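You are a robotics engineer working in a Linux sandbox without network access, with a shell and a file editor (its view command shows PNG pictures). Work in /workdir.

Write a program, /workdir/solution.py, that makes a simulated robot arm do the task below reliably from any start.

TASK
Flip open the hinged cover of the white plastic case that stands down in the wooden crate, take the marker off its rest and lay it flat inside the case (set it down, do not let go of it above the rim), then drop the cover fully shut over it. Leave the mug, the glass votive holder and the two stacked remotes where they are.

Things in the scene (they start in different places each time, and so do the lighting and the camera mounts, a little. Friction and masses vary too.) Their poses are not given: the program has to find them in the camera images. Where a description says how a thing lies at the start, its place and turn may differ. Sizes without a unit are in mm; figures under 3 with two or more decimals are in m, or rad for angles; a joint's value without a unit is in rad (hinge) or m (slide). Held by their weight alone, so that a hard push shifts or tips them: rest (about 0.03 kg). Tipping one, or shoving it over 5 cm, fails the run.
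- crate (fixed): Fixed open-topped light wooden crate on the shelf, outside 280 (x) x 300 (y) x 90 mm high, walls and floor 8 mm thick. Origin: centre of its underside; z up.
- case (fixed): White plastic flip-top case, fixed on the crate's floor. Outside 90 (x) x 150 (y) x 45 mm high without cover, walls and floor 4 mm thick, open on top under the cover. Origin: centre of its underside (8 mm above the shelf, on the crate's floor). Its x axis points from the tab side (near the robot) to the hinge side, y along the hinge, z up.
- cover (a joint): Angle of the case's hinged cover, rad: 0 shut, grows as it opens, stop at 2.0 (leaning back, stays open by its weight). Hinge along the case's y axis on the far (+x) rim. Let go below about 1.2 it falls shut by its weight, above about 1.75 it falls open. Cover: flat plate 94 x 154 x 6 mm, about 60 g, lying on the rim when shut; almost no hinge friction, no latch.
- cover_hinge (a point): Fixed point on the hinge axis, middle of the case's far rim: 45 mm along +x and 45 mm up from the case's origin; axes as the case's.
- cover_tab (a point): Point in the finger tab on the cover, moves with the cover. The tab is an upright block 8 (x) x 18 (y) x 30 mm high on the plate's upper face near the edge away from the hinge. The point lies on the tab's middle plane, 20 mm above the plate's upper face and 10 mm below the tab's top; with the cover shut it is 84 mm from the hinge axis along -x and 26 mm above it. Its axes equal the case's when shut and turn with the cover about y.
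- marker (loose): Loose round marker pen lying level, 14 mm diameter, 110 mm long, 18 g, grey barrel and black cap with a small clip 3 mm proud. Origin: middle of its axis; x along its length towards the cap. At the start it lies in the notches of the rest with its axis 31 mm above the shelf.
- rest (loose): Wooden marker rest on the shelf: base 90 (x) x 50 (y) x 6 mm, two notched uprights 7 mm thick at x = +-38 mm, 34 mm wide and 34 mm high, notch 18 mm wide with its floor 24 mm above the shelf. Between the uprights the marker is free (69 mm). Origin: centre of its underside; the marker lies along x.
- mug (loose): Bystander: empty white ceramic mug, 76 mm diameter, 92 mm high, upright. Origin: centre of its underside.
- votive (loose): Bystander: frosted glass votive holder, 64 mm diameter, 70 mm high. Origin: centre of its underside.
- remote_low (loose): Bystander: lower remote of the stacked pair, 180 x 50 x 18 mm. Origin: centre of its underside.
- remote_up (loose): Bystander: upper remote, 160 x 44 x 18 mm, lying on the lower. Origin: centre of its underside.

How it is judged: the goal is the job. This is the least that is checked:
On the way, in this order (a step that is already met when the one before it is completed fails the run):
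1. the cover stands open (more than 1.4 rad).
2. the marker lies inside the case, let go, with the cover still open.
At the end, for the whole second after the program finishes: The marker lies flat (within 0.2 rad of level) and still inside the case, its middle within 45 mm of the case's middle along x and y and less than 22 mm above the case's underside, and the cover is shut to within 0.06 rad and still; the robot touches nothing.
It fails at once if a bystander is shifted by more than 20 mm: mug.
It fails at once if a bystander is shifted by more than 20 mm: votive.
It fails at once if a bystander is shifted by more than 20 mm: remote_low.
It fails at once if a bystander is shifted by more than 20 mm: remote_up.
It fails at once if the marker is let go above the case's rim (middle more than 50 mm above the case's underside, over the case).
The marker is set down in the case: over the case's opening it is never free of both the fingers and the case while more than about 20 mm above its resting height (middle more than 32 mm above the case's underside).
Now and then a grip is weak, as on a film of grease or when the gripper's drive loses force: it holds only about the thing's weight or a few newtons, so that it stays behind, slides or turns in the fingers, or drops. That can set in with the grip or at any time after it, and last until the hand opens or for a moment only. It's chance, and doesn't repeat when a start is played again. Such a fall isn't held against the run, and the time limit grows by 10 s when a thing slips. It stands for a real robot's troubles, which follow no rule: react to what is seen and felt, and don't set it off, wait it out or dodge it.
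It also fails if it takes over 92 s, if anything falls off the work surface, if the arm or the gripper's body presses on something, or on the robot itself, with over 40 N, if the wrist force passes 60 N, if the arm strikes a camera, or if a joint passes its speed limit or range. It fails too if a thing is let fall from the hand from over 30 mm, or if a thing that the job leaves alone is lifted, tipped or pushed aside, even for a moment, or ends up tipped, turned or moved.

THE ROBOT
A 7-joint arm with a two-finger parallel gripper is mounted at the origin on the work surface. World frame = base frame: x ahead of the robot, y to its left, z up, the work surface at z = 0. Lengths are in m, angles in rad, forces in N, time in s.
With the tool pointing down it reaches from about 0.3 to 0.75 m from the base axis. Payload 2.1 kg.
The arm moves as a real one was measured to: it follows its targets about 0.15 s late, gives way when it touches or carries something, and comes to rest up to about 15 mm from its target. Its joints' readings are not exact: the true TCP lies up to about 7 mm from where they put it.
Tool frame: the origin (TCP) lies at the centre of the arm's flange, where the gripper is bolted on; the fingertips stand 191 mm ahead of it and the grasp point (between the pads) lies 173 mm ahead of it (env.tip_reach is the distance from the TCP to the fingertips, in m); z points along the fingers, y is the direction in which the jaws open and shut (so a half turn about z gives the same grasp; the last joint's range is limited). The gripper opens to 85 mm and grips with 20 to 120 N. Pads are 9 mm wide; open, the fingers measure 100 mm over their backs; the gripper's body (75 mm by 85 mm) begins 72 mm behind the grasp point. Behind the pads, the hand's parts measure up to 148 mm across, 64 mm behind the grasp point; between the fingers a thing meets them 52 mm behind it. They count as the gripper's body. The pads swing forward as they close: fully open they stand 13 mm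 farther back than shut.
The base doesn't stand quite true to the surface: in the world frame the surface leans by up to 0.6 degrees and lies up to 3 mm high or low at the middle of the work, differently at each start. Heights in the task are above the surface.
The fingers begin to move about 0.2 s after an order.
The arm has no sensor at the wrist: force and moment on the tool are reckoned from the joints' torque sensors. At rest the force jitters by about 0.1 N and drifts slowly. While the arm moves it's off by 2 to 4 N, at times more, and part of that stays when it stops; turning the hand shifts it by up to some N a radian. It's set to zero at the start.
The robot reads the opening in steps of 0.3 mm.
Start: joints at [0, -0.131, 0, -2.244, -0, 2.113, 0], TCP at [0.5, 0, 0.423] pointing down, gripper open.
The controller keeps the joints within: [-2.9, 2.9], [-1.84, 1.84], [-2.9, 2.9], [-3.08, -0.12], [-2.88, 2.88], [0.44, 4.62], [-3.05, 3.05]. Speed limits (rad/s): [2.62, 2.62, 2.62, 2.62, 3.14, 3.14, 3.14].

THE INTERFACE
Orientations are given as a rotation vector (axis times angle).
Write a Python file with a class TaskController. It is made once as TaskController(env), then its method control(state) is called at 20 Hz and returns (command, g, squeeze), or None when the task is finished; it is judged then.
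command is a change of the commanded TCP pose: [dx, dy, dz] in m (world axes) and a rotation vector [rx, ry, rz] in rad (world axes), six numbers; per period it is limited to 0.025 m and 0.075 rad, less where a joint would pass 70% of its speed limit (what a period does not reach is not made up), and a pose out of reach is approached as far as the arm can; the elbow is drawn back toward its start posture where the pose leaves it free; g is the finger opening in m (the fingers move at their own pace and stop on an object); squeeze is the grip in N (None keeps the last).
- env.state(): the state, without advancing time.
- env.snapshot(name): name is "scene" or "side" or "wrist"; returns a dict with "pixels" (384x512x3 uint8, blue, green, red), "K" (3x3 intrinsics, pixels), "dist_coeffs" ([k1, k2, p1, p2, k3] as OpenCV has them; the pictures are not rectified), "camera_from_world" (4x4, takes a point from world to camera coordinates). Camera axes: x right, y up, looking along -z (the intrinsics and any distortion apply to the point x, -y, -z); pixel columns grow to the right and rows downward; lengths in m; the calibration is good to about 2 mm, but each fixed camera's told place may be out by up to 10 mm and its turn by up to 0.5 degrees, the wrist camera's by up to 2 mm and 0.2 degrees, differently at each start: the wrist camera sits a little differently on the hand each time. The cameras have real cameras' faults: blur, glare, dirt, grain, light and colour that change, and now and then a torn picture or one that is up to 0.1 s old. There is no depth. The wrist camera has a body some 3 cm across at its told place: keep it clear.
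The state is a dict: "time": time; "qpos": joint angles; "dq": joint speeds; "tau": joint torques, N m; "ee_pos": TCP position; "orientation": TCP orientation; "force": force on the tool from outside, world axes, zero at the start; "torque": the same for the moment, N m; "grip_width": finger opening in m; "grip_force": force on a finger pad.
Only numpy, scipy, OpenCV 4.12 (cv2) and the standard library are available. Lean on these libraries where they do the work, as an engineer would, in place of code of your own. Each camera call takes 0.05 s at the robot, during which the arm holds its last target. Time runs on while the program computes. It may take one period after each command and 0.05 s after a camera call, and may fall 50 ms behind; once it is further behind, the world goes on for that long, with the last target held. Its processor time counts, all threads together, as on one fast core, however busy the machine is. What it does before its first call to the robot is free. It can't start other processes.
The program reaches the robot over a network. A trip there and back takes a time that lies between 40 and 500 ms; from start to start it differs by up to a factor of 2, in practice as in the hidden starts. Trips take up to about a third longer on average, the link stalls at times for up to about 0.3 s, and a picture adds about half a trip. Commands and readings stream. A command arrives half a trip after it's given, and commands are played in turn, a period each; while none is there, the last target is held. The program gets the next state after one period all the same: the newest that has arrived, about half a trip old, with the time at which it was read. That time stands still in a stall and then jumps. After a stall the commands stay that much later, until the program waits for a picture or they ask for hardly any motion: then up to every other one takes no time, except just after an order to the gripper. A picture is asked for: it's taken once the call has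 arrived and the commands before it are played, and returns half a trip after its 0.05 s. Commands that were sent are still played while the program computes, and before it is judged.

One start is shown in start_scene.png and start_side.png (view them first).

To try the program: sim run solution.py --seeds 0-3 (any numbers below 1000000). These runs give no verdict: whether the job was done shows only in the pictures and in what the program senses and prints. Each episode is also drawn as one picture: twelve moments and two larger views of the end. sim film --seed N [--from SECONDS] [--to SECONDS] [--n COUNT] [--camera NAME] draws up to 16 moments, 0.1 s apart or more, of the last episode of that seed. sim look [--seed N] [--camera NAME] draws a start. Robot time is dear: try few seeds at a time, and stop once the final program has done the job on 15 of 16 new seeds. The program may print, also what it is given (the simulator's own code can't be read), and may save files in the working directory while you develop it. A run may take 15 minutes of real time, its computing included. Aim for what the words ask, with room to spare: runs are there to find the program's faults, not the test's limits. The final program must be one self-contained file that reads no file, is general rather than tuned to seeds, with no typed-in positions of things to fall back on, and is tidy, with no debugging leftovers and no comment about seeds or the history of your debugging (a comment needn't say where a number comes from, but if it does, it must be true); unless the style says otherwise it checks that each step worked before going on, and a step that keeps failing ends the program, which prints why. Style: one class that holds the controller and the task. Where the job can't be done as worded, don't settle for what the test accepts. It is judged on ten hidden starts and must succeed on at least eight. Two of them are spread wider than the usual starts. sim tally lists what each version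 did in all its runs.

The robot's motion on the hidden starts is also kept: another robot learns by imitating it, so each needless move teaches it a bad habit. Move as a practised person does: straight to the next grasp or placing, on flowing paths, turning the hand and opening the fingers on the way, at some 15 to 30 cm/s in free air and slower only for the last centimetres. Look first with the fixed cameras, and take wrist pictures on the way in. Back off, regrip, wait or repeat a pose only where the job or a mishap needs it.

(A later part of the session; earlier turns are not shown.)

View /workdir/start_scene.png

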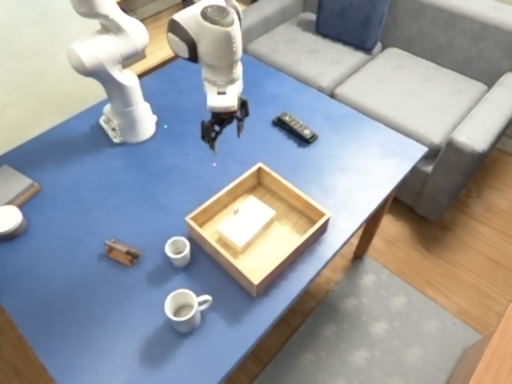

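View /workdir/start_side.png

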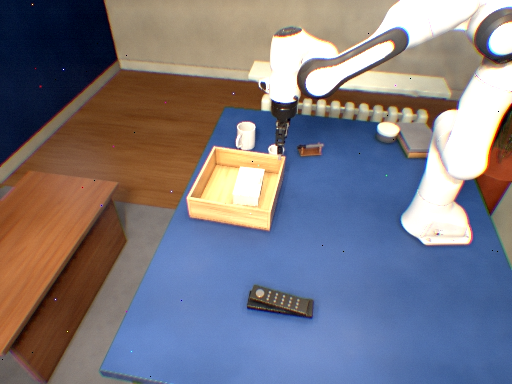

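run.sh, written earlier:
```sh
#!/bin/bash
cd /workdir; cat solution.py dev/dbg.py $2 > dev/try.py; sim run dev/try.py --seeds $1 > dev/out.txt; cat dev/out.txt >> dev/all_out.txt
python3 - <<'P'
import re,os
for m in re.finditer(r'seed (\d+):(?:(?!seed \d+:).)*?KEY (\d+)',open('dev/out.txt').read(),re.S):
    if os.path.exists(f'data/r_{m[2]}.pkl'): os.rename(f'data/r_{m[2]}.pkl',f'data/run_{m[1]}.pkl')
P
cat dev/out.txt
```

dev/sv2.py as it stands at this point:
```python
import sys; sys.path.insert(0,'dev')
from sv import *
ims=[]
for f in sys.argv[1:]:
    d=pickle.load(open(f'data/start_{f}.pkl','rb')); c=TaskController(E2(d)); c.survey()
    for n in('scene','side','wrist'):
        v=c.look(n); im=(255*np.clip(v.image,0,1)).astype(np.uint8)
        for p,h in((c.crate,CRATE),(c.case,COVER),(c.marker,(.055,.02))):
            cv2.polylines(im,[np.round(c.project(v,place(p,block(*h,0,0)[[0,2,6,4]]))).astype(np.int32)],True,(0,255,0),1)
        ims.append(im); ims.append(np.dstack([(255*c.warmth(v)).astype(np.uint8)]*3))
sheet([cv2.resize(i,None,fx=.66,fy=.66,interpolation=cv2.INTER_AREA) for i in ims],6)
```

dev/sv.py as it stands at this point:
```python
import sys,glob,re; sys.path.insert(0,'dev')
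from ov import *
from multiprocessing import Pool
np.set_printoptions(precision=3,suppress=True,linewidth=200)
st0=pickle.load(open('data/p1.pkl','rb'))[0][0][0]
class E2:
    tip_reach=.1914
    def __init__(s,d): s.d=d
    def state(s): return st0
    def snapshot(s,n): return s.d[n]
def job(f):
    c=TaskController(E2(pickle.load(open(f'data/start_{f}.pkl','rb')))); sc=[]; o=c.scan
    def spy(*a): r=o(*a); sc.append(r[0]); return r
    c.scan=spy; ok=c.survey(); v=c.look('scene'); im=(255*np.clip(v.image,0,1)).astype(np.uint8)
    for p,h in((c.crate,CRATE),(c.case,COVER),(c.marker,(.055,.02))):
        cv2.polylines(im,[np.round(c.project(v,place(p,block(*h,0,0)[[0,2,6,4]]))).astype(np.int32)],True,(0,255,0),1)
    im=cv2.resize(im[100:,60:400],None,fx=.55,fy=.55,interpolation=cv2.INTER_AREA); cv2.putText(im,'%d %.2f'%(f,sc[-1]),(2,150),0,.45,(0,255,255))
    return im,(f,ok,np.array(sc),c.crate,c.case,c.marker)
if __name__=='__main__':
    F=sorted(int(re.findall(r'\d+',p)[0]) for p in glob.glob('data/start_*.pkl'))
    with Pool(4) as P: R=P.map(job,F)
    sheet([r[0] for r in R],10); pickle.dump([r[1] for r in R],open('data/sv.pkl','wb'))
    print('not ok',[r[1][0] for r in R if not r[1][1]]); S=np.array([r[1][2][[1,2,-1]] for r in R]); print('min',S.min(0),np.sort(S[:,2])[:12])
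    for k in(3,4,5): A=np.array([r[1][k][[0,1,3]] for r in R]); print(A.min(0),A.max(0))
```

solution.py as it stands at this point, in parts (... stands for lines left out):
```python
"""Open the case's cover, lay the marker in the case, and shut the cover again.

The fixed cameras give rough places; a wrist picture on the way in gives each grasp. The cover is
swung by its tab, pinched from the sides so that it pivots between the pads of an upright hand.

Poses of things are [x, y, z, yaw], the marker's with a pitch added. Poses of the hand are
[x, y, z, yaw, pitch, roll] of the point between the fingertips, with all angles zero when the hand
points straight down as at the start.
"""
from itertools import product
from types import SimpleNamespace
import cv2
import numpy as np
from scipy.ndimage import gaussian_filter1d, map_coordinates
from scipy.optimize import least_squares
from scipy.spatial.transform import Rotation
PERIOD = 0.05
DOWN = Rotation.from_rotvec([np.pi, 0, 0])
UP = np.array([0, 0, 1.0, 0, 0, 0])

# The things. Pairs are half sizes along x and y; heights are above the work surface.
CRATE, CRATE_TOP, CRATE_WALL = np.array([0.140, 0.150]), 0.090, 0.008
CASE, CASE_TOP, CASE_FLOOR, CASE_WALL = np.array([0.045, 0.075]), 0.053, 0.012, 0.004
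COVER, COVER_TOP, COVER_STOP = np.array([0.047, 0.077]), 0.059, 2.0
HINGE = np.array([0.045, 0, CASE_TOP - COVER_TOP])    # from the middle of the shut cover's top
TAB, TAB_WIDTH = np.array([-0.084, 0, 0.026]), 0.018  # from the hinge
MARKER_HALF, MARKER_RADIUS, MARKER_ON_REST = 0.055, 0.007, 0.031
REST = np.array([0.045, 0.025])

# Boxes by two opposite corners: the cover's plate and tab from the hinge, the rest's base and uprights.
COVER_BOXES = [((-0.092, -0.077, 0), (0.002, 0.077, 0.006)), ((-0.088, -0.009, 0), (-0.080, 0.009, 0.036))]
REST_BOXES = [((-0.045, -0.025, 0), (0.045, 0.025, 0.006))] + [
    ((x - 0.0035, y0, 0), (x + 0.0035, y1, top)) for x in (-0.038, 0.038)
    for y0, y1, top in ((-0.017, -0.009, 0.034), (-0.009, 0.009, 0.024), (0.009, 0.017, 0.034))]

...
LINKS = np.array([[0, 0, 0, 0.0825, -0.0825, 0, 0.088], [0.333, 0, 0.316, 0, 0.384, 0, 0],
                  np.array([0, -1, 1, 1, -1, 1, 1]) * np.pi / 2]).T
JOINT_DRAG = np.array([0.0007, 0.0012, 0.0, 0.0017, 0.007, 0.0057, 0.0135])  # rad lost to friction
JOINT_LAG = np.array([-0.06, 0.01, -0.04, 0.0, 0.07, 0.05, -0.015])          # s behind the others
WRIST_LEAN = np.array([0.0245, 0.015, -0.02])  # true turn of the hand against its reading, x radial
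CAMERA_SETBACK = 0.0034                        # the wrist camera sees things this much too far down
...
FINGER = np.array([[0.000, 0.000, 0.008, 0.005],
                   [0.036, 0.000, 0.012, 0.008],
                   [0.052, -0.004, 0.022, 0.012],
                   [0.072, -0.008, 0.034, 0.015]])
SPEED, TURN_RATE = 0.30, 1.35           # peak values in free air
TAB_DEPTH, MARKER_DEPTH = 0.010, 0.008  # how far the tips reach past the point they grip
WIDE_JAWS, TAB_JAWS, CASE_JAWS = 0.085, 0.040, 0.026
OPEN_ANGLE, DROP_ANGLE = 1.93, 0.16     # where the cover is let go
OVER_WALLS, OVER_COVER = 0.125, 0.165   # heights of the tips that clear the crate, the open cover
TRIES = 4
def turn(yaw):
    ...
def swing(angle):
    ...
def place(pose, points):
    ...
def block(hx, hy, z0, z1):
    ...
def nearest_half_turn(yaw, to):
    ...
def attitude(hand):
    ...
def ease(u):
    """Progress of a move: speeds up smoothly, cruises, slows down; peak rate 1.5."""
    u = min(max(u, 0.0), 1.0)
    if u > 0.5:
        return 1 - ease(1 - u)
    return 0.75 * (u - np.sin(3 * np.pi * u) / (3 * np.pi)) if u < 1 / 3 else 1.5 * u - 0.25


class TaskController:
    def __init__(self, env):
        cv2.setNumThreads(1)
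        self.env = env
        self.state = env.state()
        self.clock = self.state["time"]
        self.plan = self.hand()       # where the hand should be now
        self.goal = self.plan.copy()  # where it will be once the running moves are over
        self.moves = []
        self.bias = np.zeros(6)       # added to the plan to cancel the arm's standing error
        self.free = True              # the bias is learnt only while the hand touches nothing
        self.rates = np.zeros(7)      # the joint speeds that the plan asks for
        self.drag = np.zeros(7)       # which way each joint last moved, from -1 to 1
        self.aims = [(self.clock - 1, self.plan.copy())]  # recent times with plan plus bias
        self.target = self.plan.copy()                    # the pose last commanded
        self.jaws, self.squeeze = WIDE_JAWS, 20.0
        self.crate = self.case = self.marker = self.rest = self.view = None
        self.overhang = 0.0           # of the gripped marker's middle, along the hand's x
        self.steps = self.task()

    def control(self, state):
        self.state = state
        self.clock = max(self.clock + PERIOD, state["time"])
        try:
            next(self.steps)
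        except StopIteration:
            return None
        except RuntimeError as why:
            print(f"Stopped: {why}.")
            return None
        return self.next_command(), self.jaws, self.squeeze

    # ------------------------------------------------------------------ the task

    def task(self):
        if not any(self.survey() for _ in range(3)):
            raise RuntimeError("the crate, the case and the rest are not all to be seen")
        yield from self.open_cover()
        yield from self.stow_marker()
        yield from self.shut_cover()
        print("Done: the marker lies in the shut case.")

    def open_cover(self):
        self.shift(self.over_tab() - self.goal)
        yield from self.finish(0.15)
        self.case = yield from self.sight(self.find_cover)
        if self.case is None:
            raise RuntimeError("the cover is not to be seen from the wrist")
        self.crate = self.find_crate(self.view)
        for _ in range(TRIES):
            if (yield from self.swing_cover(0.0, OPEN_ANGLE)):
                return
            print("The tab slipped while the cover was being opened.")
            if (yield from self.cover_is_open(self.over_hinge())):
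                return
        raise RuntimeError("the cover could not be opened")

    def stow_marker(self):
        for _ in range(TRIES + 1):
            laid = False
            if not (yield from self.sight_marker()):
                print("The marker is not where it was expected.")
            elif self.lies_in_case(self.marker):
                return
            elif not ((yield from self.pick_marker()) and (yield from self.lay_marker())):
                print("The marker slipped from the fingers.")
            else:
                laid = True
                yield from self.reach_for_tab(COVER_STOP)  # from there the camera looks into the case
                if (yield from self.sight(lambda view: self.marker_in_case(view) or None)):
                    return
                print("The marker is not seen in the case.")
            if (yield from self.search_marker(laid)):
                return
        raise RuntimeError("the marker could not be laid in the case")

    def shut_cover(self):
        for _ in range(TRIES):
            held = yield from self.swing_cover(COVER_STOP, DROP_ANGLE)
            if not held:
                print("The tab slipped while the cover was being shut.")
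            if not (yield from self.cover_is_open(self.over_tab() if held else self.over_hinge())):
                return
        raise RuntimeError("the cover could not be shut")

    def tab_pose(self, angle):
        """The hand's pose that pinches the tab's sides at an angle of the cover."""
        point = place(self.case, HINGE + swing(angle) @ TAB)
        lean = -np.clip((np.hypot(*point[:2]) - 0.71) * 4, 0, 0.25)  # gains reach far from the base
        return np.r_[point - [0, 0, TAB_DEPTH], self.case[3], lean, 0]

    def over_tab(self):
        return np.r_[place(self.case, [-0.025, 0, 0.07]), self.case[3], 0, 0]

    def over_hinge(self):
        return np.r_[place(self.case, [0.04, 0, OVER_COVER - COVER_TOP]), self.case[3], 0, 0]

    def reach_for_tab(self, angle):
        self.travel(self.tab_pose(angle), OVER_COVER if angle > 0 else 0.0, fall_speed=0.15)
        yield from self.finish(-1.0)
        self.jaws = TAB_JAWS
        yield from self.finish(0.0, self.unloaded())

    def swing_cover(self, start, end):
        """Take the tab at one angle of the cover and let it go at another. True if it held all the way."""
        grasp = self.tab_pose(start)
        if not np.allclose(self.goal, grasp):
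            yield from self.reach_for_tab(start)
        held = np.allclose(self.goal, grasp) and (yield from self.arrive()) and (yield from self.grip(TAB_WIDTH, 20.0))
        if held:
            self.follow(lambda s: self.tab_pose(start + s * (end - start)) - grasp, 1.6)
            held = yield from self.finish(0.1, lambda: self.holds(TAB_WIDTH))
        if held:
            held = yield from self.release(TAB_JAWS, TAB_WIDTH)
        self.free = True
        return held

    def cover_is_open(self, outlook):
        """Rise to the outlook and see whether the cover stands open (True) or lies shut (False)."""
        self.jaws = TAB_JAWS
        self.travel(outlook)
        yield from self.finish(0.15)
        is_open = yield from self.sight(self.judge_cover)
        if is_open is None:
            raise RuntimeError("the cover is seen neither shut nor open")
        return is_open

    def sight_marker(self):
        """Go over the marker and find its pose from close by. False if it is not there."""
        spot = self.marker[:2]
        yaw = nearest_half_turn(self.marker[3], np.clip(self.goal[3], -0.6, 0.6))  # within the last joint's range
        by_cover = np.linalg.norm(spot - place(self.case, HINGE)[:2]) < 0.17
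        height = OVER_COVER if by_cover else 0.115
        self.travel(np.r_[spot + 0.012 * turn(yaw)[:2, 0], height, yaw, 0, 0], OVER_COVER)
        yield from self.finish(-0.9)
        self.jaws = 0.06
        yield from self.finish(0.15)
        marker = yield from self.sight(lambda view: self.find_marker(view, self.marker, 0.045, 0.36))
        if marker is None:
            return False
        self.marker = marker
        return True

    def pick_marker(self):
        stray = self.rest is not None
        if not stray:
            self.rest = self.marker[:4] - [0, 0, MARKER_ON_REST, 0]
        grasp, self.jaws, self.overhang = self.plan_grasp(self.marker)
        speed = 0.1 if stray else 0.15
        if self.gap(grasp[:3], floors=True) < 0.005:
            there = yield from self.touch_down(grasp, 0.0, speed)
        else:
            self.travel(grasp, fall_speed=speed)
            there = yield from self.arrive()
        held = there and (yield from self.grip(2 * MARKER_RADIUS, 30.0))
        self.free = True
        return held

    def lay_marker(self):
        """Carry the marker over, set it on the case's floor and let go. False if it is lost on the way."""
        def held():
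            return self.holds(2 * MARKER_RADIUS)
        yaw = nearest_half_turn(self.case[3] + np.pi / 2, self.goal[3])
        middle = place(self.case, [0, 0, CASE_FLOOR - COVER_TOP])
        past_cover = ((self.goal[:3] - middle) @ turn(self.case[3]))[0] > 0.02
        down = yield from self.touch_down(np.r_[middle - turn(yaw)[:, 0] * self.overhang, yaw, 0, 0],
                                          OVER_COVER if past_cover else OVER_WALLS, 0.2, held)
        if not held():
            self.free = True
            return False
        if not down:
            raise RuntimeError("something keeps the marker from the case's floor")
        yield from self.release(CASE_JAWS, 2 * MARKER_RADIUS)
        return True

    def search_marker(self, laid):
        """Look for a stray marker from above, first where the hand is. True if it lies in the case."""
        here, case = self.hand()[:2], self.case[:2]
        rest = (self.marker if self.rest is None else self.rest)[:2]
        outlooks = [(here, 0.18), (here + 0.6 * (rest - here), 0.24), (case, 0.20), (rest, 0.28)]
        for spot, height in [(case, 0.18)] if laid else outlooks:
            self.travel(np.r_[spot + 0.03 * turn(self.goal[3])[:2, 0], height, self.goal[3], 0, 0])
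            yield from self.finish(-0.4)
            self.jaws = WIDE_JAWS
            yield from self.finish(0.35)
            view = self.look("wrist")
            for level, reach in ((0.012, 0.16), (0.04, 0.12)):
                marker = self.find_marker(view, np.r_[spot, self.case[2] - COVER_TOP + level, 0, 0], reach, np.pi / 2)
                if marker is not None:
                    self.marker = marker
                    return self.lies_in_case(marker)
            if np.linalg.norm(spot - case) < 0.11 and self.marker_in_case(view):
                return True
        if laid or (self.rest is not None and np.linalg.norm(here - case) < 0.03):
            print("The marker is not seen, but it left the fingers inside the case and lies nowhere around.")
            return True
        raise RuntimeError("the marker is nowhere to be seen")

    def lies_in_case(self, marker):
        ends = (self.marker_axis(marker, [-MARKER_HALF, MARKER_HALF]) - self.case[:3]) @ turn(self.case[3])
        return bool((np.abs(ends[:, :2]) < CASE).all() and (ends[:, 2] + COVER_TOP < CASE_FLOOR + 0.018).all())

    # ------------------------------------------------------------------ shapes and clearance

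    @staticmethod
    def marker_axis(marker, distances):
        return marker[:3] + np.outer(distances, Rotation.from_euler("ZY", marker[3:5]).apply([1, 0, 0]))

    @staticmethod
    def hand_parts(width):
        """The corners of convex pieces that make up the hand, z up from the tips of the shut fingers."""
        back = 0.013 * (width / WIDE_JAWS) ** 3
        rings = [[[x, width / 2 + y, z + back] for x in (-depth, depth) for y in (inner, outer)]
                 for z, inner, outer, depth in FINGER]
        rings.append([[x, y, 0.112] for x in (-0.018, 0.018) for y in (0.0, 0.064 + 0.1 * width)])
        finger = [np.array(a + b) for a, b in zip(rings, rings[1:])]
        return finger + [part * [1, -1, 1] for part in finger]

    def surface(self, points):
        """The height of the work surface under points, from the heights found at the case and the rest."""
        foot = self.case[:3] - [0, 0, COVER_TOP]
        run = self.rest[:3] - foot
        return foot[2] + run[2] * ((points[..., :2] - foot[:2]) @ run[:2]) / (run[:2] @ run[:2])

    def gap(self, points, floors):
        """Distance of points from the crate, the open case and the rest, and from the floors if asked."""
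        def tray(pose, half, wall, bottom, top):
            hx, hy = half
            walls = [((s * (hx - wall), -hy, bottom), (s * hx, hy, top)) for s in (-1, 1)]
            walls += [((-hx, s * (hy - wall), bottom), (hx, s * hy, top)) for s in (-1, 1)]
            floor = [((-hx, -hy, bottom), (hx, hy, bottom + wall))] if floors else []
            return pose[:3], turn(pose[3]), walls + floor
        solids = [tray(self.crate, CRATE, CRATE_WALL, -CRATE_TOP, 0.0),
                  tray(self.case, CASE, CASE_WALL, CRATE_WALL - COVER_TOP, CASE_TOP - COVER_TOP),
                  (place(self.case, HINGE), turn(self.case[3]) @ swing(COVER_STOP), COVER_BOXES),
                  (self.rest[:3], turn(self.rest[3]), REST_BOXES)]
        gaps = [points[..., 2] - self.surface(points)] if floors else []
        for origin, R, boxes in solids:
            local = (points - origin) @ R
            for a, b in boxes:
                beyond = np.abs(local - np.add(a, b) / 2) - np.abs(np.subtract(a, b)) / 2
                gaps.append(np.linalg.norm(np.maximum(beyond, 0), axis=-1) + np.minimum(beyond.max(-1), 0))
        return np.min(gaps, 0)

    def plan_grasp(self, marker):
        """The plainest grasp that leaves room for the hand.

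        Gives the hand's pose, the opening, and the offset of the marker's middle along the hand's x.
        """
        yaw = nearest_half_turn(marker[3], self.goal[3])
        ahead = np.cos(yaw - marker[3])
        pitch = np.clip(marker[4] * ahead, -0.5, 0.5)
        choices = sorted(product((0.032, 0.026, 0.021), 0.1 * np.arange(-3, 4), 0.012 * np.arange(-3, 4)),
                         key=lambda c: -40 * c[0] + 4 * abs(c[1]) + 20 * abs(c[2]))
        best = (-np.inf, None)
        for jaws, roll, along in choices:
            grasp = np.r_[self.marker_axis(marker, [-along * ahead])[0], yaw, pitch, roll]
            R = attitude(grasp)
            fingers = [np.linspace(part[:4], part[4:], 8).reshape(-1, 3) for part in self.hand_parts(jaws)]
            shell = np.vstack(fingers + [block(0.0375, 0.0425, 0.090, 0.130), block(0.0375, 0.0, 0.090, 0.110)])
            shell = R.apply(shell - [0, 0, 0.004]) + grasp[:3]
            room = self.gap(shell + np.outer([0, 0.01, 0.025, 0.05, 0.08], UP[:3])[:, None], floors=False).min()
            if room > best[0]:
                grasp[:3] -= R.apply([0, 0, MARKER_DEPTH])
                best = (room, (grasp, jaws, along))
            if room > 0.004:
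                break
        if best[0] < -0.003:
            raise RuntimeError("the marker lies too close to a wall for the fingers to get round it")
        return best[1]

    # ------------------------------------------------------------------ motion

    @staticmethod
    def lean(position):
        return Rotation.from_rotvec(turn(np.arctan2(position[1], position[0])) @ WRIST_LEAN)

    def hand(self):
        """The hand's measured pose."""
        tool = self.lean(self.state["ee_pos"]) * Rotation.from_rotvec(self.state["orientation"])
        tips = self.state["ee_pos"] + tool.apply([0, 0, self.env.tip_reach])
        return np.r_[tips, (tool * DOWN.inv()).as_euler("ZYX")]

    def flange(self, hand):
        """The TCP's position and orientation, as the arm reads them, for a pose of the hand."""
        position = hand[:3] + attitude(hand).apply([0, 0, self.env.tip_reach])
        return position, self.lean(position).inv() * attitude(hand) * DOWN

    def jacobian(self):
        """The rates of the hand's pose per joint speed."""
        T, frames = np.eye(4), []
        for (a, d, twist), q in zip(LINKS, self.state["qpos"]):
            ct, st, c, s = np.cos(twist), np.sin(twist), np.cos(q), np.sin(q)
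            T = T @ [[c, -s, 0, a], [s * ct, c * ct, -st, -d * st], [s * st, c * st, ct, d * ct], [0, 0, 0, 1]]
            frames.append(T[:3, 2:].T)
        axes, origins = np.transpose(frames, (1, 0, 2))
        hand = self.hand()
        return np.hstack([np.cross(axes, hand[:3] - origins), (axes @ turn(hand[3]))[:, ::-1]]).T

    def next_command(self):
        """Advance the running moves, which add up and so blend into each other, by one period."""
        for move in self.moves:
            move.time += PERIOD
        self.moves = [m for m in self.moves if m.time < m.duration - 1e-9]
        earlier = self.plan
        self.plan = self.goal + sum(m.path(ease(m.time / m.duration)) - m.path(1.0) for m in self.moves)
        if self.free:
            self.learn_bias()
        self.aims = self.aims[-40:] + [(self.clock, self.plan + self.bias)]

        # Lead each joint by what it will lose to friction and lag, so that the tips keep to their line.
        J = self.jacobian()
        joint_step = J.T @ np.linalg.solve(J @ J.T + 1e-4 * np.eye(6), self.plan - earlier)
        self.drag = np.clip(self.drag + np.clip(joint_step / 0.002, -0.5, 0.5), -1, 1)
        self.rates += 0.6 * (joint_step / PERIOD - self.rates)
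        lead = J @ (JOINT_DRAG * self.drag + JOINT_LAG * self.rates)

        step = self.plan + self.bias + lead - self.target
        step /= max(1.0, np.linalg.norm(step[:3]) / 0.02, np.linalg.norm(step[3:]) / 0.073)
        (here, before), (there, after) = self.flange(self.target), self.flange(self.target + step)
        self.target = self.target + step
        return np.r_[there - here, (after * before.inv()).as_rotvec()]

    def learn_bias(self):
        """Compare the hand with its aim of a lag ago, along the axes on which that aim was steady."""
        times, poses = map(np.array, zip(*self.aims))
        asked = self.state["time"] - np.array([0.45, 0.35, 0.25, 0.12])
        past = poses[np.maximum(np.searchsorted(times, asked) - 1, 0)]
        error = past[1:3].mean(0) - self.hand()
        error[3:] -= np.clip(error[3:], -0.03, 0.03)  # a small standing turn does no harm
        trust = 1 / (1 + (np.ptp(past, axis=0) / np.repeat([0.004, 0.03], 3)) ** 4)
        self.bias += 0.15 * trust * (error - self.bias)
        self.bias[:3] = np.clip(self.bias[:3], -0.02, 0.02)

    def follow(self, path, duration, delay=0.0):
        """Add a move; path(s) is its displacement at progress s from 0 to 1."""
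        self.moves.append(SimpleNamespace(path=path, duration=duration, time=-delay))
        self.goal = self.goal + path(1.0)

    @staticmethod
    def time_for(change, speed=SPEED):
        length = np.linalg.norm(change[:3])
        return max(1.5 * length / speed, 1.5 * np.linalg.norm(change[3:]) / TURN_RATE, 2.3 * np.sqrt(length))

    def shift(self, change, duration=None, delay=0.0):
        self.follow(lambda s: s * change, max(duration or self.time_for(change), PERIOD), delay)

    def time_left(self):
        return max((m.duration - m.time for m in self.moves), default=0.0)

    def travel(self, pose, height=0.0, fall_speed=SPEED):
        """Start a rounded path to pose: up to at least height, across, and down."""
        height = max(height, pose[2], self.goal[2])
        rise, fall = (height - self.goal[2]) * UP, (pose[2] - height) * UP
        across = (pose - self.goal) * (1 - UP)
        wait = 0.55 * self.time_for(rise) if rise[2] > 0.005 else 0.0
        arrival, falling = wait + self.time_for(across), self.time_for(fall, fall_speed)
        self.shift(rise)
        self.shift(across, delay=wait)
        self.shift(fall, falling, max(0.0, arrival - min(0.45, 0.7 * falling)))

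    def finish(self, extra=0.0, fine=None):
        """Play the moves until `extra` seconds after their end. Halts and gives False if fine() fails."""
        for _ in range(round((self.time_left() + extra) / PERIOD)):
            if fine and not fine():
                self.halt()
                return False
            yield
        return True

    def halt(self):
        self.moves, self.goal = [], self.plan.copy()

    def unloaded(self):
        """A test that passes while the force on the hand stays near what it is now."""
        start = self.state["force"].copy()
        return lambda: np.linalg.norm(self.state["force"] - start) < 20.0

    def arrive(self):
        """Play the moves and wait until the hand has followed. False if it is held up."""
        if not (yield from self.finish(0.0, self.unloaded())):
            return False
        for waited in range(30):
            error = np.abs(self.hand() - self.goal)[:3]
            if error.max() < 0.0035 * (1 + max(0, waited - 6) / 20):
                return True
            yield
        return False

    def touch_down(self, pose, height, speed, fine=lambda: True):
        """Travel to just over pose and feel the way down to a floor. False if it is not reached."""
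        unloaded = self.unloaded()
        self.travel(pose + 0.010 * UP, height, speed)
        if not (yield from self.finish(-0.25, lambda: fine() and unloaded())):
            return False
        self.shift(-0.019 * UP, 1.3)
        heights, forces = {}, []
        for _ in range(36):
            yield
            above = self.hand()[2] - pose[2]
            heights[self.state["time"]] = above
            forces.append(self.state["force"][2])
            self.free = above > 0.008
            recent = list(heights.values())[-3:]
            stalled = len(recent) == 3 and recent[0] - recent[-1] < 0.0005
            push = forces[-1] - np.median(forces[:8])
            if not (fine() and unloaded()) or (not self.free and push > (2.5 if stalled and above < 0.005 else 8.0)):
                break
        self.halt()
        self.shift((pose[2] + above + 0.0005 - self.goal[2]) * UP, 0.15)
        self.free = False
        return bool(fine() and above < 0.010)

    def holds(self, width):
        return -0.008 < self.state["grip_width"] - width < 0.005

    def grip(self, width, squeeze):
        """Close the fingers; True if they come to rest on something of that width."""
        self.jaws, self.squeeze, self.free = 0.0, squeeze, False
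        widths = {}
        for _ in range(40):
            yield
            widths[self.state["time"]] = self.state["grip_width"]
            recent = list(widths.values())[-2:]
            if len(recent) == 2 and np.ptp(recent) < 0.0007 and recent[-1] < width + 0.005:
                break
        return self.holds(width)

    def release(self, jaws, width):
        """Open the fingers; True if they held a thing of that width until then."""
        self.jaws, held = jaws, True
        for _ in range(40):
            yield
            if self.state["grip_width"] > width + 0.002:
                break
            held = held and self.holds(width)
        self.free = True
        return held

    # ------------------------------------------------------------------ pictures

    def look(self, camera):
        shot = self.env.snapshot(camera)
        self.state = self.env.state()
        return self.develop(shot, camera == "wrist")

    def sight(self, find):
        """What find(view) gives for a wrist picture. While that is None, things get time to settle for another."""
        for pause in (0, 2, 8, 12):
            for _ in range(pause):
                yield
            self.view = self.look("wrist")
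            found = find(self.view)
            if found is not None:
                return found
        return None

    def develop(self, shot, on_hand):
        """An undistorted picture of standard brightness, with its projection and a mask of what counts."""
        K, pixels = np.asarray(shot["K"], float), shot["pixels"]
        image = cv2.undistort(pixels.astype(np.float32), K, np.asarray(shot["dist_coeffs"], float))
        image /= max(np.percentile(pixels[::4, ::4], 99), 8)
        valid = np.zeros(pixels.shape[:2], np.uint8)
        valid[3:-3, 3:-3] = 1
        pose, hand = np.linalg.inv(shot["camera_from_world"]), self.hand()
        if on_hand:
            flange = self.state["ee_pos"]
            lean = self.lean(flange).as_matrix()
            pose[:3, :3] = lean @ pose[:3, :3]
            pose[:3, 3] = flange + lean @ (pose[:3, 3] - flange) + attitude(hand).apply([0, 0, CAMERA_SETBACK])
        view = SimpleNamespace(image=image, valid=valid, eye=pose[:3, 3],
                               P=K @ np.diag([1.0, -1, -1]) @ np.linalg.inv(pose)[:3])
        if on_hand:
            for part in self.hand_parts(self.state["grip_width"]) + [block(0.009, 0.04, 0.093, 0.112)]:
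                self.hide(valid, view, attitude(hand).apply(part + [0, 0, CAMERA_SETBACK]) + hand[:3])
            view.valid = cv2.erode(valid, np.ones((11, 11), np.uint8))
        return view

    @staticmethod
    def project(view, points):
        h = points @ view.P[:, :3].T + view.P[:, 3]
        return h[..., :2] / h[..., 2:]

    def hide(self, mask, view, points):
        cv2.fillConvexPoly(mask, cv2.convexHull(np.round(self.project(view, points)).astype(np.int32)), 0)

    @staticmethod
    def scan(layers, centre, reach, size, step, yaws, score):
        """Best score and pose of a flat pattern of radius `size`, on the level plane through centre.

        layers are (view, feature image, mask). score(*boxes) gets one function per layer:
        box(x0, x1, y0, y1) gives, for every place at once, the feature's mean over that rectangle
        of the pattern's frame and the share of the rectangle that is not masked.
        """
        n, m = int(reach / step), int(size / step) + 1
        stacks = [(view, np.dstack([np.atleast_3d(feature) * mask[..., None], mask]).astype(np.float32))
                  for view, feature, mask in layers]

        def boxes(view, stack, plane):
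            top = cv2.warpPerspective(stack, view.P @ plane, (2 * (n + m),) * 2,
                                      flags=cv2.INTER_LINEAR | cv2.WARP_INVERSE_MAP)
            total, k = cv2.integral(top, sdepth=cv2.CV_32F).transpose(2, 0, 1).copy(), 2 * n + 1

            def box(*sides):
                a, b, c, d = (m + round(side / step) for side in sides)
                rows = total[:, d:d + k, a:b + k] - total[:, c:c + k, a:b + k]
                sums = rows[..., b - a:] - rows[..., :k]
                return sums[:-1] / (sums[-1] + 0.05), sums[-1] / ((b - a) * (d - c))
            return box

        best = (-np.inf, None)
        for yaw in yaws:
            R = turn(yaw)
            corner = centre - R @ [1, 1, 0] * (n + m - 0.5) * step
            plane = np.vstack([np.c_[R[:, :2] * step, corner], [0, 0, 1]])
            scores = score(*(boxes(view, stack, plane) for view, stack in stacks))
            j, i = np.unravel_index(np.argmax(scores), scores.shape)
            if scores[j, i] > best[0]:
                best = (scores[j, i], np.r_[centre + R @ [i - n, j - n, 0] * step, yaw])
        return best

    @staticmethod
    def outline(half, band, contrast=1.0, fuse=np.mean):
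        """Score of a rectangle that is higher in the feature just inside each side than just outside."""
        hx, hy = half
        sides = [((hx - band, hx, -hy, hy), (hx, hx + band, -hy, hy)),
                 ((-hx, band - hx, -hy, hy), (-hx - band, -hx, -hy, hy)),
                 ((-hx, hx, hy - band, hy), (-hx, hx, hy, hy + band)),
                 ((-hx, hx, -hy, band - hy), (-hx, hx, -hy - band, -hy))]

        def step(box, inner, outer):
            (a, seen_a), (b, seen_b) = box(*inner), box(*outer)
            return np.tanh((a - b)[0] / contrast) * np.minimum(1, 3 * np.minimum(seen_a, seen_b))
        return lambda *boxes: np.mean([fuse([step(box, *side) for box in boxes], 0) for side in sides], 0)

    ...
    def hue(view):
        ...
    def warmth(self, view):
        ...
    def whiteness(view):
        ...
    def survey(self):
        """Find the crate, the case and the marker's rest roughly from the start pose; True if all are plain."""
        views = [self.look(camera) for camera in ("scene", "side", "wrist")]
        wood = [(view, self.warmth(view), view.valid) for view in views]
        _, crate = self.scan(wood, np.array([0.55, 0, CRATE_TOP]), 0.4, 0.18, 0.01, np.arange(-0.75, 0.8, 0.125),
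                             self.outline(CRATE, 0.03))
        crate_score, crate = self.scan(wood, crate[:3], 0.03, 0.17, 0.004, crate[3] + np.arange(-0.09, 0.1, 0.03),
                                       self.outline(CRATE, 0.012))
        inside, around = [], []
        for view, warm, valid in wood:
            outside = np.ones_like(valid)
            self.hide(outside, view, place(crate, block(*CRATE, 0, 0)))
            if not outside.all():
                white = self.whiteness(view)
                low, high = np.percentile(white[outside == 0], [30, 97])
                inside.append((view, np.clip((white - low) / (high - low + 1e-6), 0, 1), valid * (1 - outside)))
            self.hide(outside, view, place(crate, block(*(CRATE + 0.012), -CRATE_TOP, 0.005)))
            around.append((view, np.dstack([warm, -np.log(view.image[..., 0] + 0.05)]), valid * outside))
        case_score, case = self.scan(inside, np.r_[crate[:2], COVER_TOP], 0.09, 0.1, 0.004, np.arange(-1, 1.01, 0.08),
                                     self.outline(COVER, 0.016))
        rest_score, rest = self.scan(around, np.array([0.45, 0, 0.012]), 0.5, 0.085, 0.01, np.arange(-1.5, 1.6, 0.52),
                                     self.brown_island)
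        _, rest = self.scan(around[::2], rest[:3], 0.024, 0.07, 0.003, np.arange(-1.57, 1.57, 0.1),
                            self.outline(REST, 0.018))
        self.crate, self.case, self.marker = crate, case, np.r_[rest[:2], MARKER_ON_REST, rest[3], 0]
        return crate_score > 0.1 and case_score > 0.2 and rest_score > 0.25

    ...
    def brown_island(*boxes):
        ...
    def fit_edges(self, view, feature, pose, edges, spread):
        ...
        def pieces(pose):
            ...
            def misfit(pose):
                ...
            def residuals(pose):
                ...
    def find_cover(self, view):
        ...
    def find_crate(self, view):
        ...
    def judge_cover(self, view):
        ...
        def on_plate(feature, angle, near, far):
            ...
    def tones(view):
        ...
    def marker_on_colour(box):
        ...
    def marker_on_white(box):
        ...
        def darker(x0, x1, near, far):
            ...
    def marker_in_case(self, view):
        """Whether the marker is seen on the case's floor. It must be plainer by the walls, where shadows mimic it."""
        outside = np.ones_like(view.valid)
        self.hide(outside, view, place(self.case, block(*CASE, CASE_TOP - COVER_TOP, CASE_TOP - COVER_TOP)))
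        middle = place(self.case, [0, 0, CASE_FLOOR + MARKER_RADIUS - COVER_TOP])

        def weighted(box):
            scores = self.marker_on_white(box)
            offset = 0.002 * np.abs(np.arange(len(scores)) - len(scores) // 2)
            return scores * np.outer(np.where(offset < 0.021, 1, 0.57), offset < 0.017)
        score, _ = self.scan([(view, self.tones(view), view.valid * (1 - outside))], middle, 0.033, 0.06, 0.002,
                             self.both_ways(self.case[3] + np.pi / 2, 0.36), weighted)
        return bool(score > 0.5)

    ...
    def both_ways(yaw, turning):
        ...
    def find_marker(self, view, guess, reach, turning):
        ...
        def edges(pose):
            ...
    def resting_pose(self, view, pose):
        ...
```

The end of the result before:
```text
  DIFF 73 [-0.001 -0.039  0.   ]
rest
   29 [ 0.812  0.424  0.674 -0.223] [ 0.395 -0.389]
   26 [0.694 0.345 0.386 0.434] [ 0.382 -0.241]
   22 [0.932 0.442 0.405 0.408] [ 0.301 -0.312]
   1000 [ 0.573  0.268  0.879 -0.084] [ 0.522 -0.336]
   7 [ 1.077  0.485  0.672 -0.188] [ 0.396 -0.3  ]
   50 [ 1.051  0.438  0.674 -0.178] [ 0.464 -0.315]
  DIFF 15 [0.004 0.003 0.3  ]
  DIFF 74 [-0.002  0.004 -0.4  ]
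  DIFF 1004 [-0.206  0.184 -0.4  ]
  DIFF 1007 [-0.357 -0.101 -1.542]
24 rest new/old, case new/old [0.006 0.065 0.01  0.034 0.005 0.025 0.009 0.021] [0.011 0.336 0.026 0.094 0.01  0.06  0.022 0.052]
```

```bash
cd /workdir && python3 - <<'E'
s=open('solution.py').read()
old=s[s.index("        _, rest = self.scan(around[::2]"):s.index("        self.crate, self.case, self.marker = crate")]
new='''        fits = [self.scan([layer], rest[:3], 0.03, 0.07, 0.003, np.arange(-1.57, 1.57, 0.1), self.outline(REST, 0.021))
                for layer in around[::2]]
        _, rest = max(fits, key=lambda fit: fit[0])
'''
s=s.replace(old,new)
open('solution.py','w').write(s)
E
OMP_NUM_THREADS=1 python3 dev/sv3.py | tail -n +27; sed -i 's/self.outline(REST, 0.021)/self.outline(REST, 0.012)/' solution.py;  OMP_NUM_THREADS=1 python3 dev/sv3.py | tail -n +27
```

```text
  DIFF 74 [-0.004  0.006 -0.4  ]
  DIFF 78 [0.016 0.019 0.   ]
  DIFF 1004 [-0.206  0.184 -0.4  ]
  DIFF 1005 [-0.006  0.026  0.   ]
  DIFF 1007 [-0.357 -0.098 -1.542]
24 rest new/old, case new/old [0.007 0.053 0.01  0.034 0.005 0.025 0.009 0.021] [0.013 0.174 0.026 0.094 0.01  0.06  0.022 0.052]
  DIFF 74 [-0.004  0.006 -0.4  ]
  DIFF 76 [-0.028 -0.003 -1.442]
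  DIFF 1000 [0.001 0.015 0.4  ]
  DIFF 1004 [-0.206  0.184 -0.4  ]
  DIFF 1005 [-0.006  0.026  0.   ]
  DIFF 1007 [-0.357 -0.101 -1.542]
24 rest new/old, case new/old [0.007 0.035 0.01  0.034 0.005 0.025 0.009 0.021] [0.014 0.153 0.026 0.094 0.01  0.06  0.022 0.052]
```

```bash
cd /workdir && sed -i 's/self.outline(REST, 0.012)/self.outline(REST, 0.021)/' solution.py && cat > dev/sv4.py <<'E'
import sys; sys.path.insert(0,'dev')
from sv import *
def job(f):
    c=TaskController(E2(pickle.load(open(f'data/start_{f}.pkl','rb')))); c.survey(); out=[]
    for n,S in(('scene',60),('wrist',150)):
        v=c.look(n); im=(255*np.clip(v.image,0,1)**.7).astype(np.uint8); ctr=c.project(v,c.marker[:3]); k=110/S
        M=np.array([[k,0,55-k*ctr[0]],[0,k,55-k*ctr[1]]]); im=cv2.warpAffine(im,M,(110,110))
        p=(c.project(v,c.marker_axis(c.marker,[-.055,.055]))-ctr)*k+55
        cv2.polylines(im,[np.round(p).astype(np.int32)],False,(0,255,0),1); out.append(im)
    im=np.hstack(out); cv2.putText(im,str(f),(2,12),0,.45,(0,255,255)); return im
if __name__=='__main__':
    F=sorted(int(re.findall(r'\d+',p)[0]) for p in glob.glob('data/start_*.pkl'))
    with Pool(4) as P: sheet(P.map(job,F),8)
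E
OMP_NUM_THREADS=1 python3 dev/sv4.py
```

View /workdir/pics/a.png

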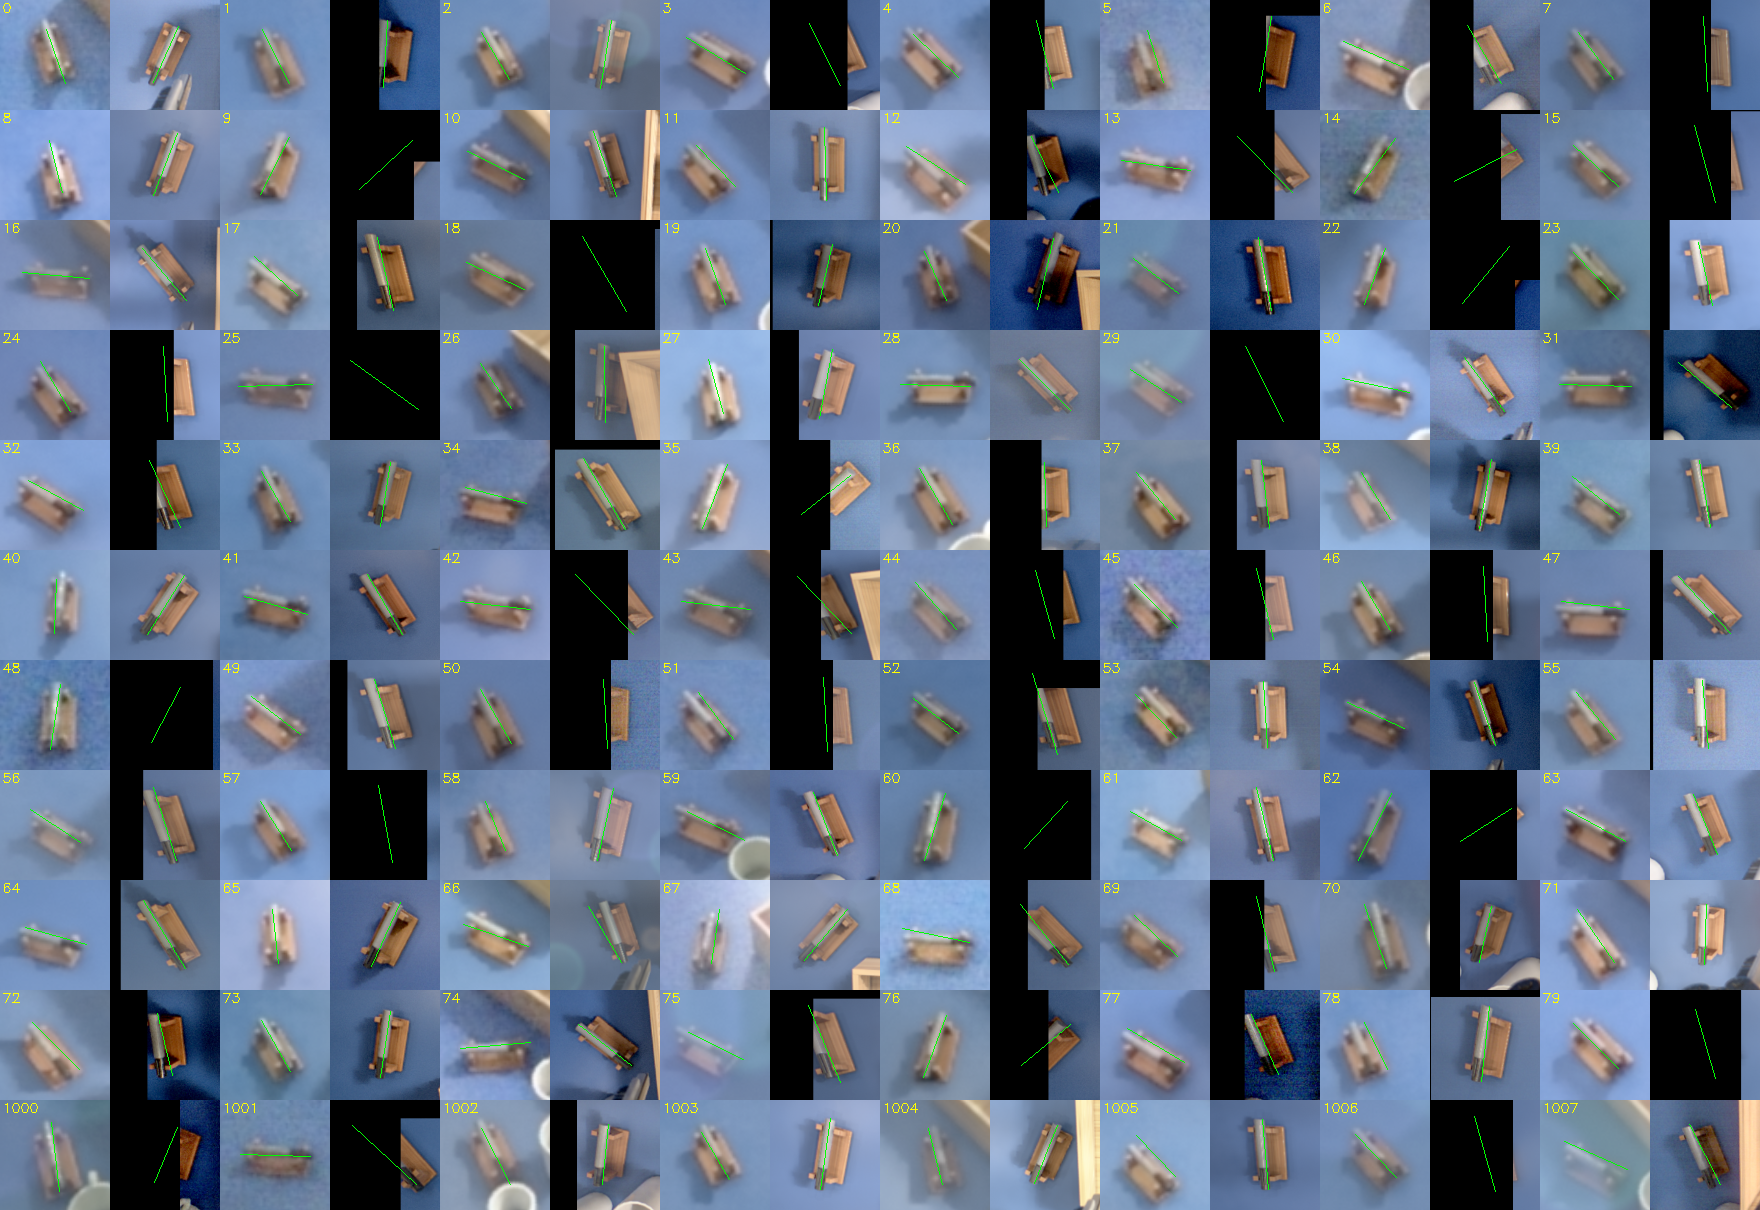

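```bash
cd /workdir && python3 - <<'E'
s=open('solution.py').read()
def rep(a,b):
    global s
    assert s.count(a)==1,a
    s=s.replace(a,b)
rep("def outline(half, band, contrast=1.0, fuse=np.mean):","def outline(half, band, contrast=1.0):")
rep("np.mean([fuse([step(box, *side) for box in boxes], 0) for side in sides], 0)","np.mean([step(box, *side) for box in boxes for side in sides], 0)")
rep("MARKER_HALF, MARKER_RADIUS, MARKER_ON_REST = 0.055, 0.007, 0.031\nREST = np.array([0.045, 0.025])\n","MARKER_HALF, MARKER_RADIUS = 0.055, 0.007\nREST, MARKER_ON_REST = np.array([0.045, 0.025]), 0.031\n")
rep("return crate_score > 0.1 and case_score > 0.2 and rest_score > 0.25","return crate_score > 0.08 and case_score > 0.15 and rest_score > 0.2 and np.hypot(*rest[:2]) < REACH")
rep("TRIES = 4\n","REACH = 0.76                            # from the base axis, with the hand pointing down\nTRIES = 4\n")
rep("The fixed cameras give rough places; a wrist picture on the way in gives each grasp. The cover is\nswung by its tab, pinched from the sides so that it pivots between the pads of an upright hand.",
    "Pictures from the start pose give rough places; a wrist picture on the way in gives each grasp. The\ncover is swung by its tab, pinched from the sides so that it pivots between the pads of an upright hand.")
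rep("        if self.free:\n            self.learn_bias()","        if self.free and np.linalg.norm(self.state[\"force\"]) < 14.0:\n            self.learn_bias()")
rep("np.clip(self.bias[:3], -0.02, 0.02)","np.clip(self.bias[:3], -0.08, 0.08)")
rep('''        if not (yield from self.finish(0.0, self.unloaded())):
            return False
        for waited in range(30):
            error = np.abs(self.hand() - self.goal)[:3]
''','''        unloaded = self.unloaded()
        if not (yield from self.finish(0.0, unloaded)):
            return False
        for waited in range(30):
            if not unloaded():
                break
            error = np.abs(self.hand() - self.goal)[:3]
''')
rep("self.marker, 0.045, 0.36))","self.marker, 0.045, 0.48))")
rep("lambda view: self.marker_in_case(view) or None","lambda view: self.marker_in_case(view) > 0.5 or None")
rep('''        for spot, height in [(case, 0.18)] if laid else outlooks:
            self.travel(np.r_[spot + 0.03 * turn(self.goal[3])[:2, 0], height, self.goal[3], 0, 0])
''','''        picked = self.rest is not None
        likely_in_case = laid or (picked and np.linalg.norm(here - case) < 0.03)
        for spot, height in [(case, 0.18)] if laid else outlooks:
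            over = spot + 0.03 * turn(self.goal[3])[:2, 0]
            self.travel(np.r_[over * min(1, (REACH - 0.04) / np.hypot(*over)), height, self.goal[3], 0, 0])
''')
rep('''            if np.linalg.norm(spot - case) < 0.11 and self.marker_in_case(view):
                return True
        if laid or (self.rest is not None and np.linalg.norm(here - case) < 0.03):
            print("The marker is not seen, but it left the fingers inside the case and lies nowhere around.")
''','''            score = self.marker_in_case(view) if picked and np.linalg.norm(spot - case) < 0.11 else 0.0
            if score > 0.7:
                return True
            likely_in_case |= score > 0.5
        if likely_in_case:
            print("The marker is not plain to see; it is taken to be in the case, as it lies nowhere around.")
''')
rep('''"""Whether the marker is seen on the case's floor. It must be plainer by the walls, where shadows mimic it."""''','''"""How plainly the marker is seen in the case, 0 to 1; less counts by the walls, where shadows mimic it."""''')
rep('''        score, _ = self.scan([(view, self.tones(view), view.valid * (1 - outside))], middle, 0.033, 0.06, 0.002,
                             self.both_ways(self.case[3] + np.pi / 2, 0.36), weighted)
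        return bool(score > 0.5)
''','''        return self.scan([(view, self.tones(view), view.valid * (1 - outside))], middle, 0.033, 0.06, 0.002,
                         self.both_ways(self.case[3] + np.pi / 2, 0.36), weighted)[0]
''')
rep('''        rest = (self.marker if self.rest is None else self.rest)[:2]
        outlooks = [(here, 0.18), (here + 0.6 * (rest - here), 0.24), (case, 0.20), (rest, 0.28)]
        picked = self.rest is not None
''','''        picked = self.rest is not None
        rest = (self.rest if picked else self.marker)[:2]
        outlooks = [(here, 0.18), (here + 0.6 * (rest - here), 0.24), (case, 0.20), (rest, 0.28)]
''')
open('solution.py','w').write(s)
E
awk 'length>120' solution.py; OMP_NUM_THREADS=1 python3 dev/sv3.py | head -1; cat dev/mk.py dev/drop.py; dev/run.sh 1004,1007,73 
```

```text
time 0.5179759965454545 notok [] min [0.171 0.328 0.573]
import sys,re
keys={int(m[1]):m[2] for m in re.finditer(r'seed (\d+):.*?(\d{8}) \[',open('/workdir/data/keys.txt').read())}
D={keys[int(a.split(':')[0])]:float(a.split(':')[1]) for a in sys.argv[2:]}
open('/workdir/dev/inj.py','w').write(open(sys.argv[1]).read()+'\nDROPS=%r\n'%D)

_lay=TaskController.lay_marker
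def _lay_drop(s):
    if getattr(s,'_dropped',False): return (yield from _lay(s))
    s._dropped=True
    frac=DROPS[s._key]
    a=s.goal[:2].copy(); b=s.case[:2]; g=_lay(s); t=None
    while True:
        try: next(g)
        except StopIteration as e: return e.value
        if t is None and (np.linalg.norm(s.plan[:2]-a)>frac if frac>0 else np.linalg.norm(s.plan[:2]-b)<-frac): t=0; print('INJECT',frac)
        if t is not None:
            t+=1; s.jaws=0.024 if t<=3 else 0.0
        yield
TaskController.lay_marker=_lay_drop
seed 1004: ran (19.95 s, 0.08 s of it while the program computed)
  peaks (forces smoothed over 0.04 s; joint_speed as a share of its limit): {'wrist_N': 7.96, 'joint_speed': 0.63}
  printed:
    KEY 41887650
    0.53 survey True 
    1.82 find_cover [ 0.5144  0.0839  0.06   -0.0144] 
    2.64 arrive True [-3.  -1.4  0.9]
    3.18 grip True (array([-1.3, -0.4, -0.7]), 0.0169)
    5.24 release True ('', 0.0203)
    7.34 find_marker [ 0.5135 -0.1645  0.0326 -0.4916  0.    ] 
    7.34 lies_in_case False 
    7.34 plan_grasp (array([ 0.5135, -0.1645,  0.0246, -0.4916,  0.    ,  0.    ]), 0.032, np.float64(0.0)) 
    8.40 arrive True [-2.8 -1.2  2. ]
    9.00 grip True (array([-0.6, -0.3, -0.2]), 0.0113)
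    11.88 touch_down True [-2.1752 -0.9965  0.6918]
    12.34 release True ('', 0.0161)
    15.03 marker_in_case 0.9405173659324646 
    15.03 arrive True [-2.4 -1.2 -2.1]
    15.59 grip True (array([-1.1, -1.1, -3.7]), 0.0169)
    17.68 release True ('', 0.0254)
    18.57 find_cover [ 0.5142  0.0844  0.0603 -0.0082] 
    18.57 judge_cover False 
    Done: the marker lies in the shut case.
seed 1007: ran (20.8 s, 0.11 s of it while the program computed)
  peaks (forces smoothed over 0.04 s; joint_speed as a share of its limit): {'wrist_N': 12.92, 'joint_speed': 0.42}
  printed:
    KEY 42193266
    0.53 survey True 
    1.77 find_cover [ 0.4638  0.0523  0.0575 -0.2451] 
    2.58 arrive True [-2.   0.1  2.7]
    3.13 grip True (array([-1.3,  0.8, -1.6]), 0.0169)
    5.17 release True ('', 0.0203)
    7.18 find_marker [ 0.5412 -0.2269  0.0304  0.2477  0.    ] 
    7.18 lies_in_case False 
    7.18 plan_grasp (array([ 0.5412, -0.2269,  0.0224,  0.2477,  0.    ,  0.    ]), 0.032, np.float64(0.0)) 
    8.28 arrive True [-1.7  0.2  0.7]
    8.83 grip True (array([-0.9,  0.6, -2. ]), 0.0116)
    12.23 touch_down True [-3.6439  0.5889  2.1662]
    12.73 release True ('', 0.022)
    15.46 marker_in_case 0.8675656318664551 
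    15.46 arrive True [-1.1  0.5 -2.2]
    16.00 grip True (array([ 0.1,  0. , -2.6]), 0.0169)
    18.18 release True ('', 0.0228)
    19.15 find_cover None 
    19.15 judge_cover None 
    19.46 find_cover [ 0.4639  0.0525  0.0566 -0.2429] 
    19.46 judge_cover False 
    Done: the marker lies in the shut case.
seed 73: ran (21.12 s, 0.09 s of it while the program computed)
  peaks (forces smoothed over 0.04 s; joint_speed as a share of its limit): {'wrist_N': 8.46, 'joint_speed': 0.57}
  printed:
    KEY 41769507
    0.60 survey True 
    2.10 find_cover [ 0.608   0.0414  0.0623 -0.0248] 
    2.92 arrive True [-2.7 -0.7 -2. ]
    3.48 grip True (array([-0.6,  0.7, -2.8]), 0.0169)
    5.53 release True ('', 0.0203)
    7.97 find_marker [ 0.469  -0.1789  0.0342 -0.2402  0.    ] 
    7.97 lies_in_case False 
    7.97 plan_grasp (array([ 0.469 , -0.1789,  0.0262, -0.2402,  0.    ,  0.    ]), 0.032, np.float64(0.0)) 
    9.03 arrive True [-2.7 -0.6  2.3]
    9.57 grip True (array([-0.9, -0.5, -0.8]), 0.0116)
    12.59 touch_down True [-3.1982 -0.688  -0.0435]
    13.07 release True ('', 0.0212)
    15.75 marker_in_case 0.9928103685379028 
    15.89 arrive True [-3.2 -1.1 -3.2]
    16.46 grip True (array([-0.1,  0.2, -0. ]), 0.0169)
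    18.69 release True ('', 0.0251)
    19.77 find_cover [ 0.6078  0.0417  0.0618 -0.0258] 
    19.77 judge_cover False 
    Done: the marker lies in the shut case.
seed 73 drawn, picture: /workdir/pics/film_138_73.png
seed 1004 drawn, picture: /workdir/pics/film_138_1004.png
seed 1007 drawn, picture: /workdir/pics/film_138_1007.png
3 run
```

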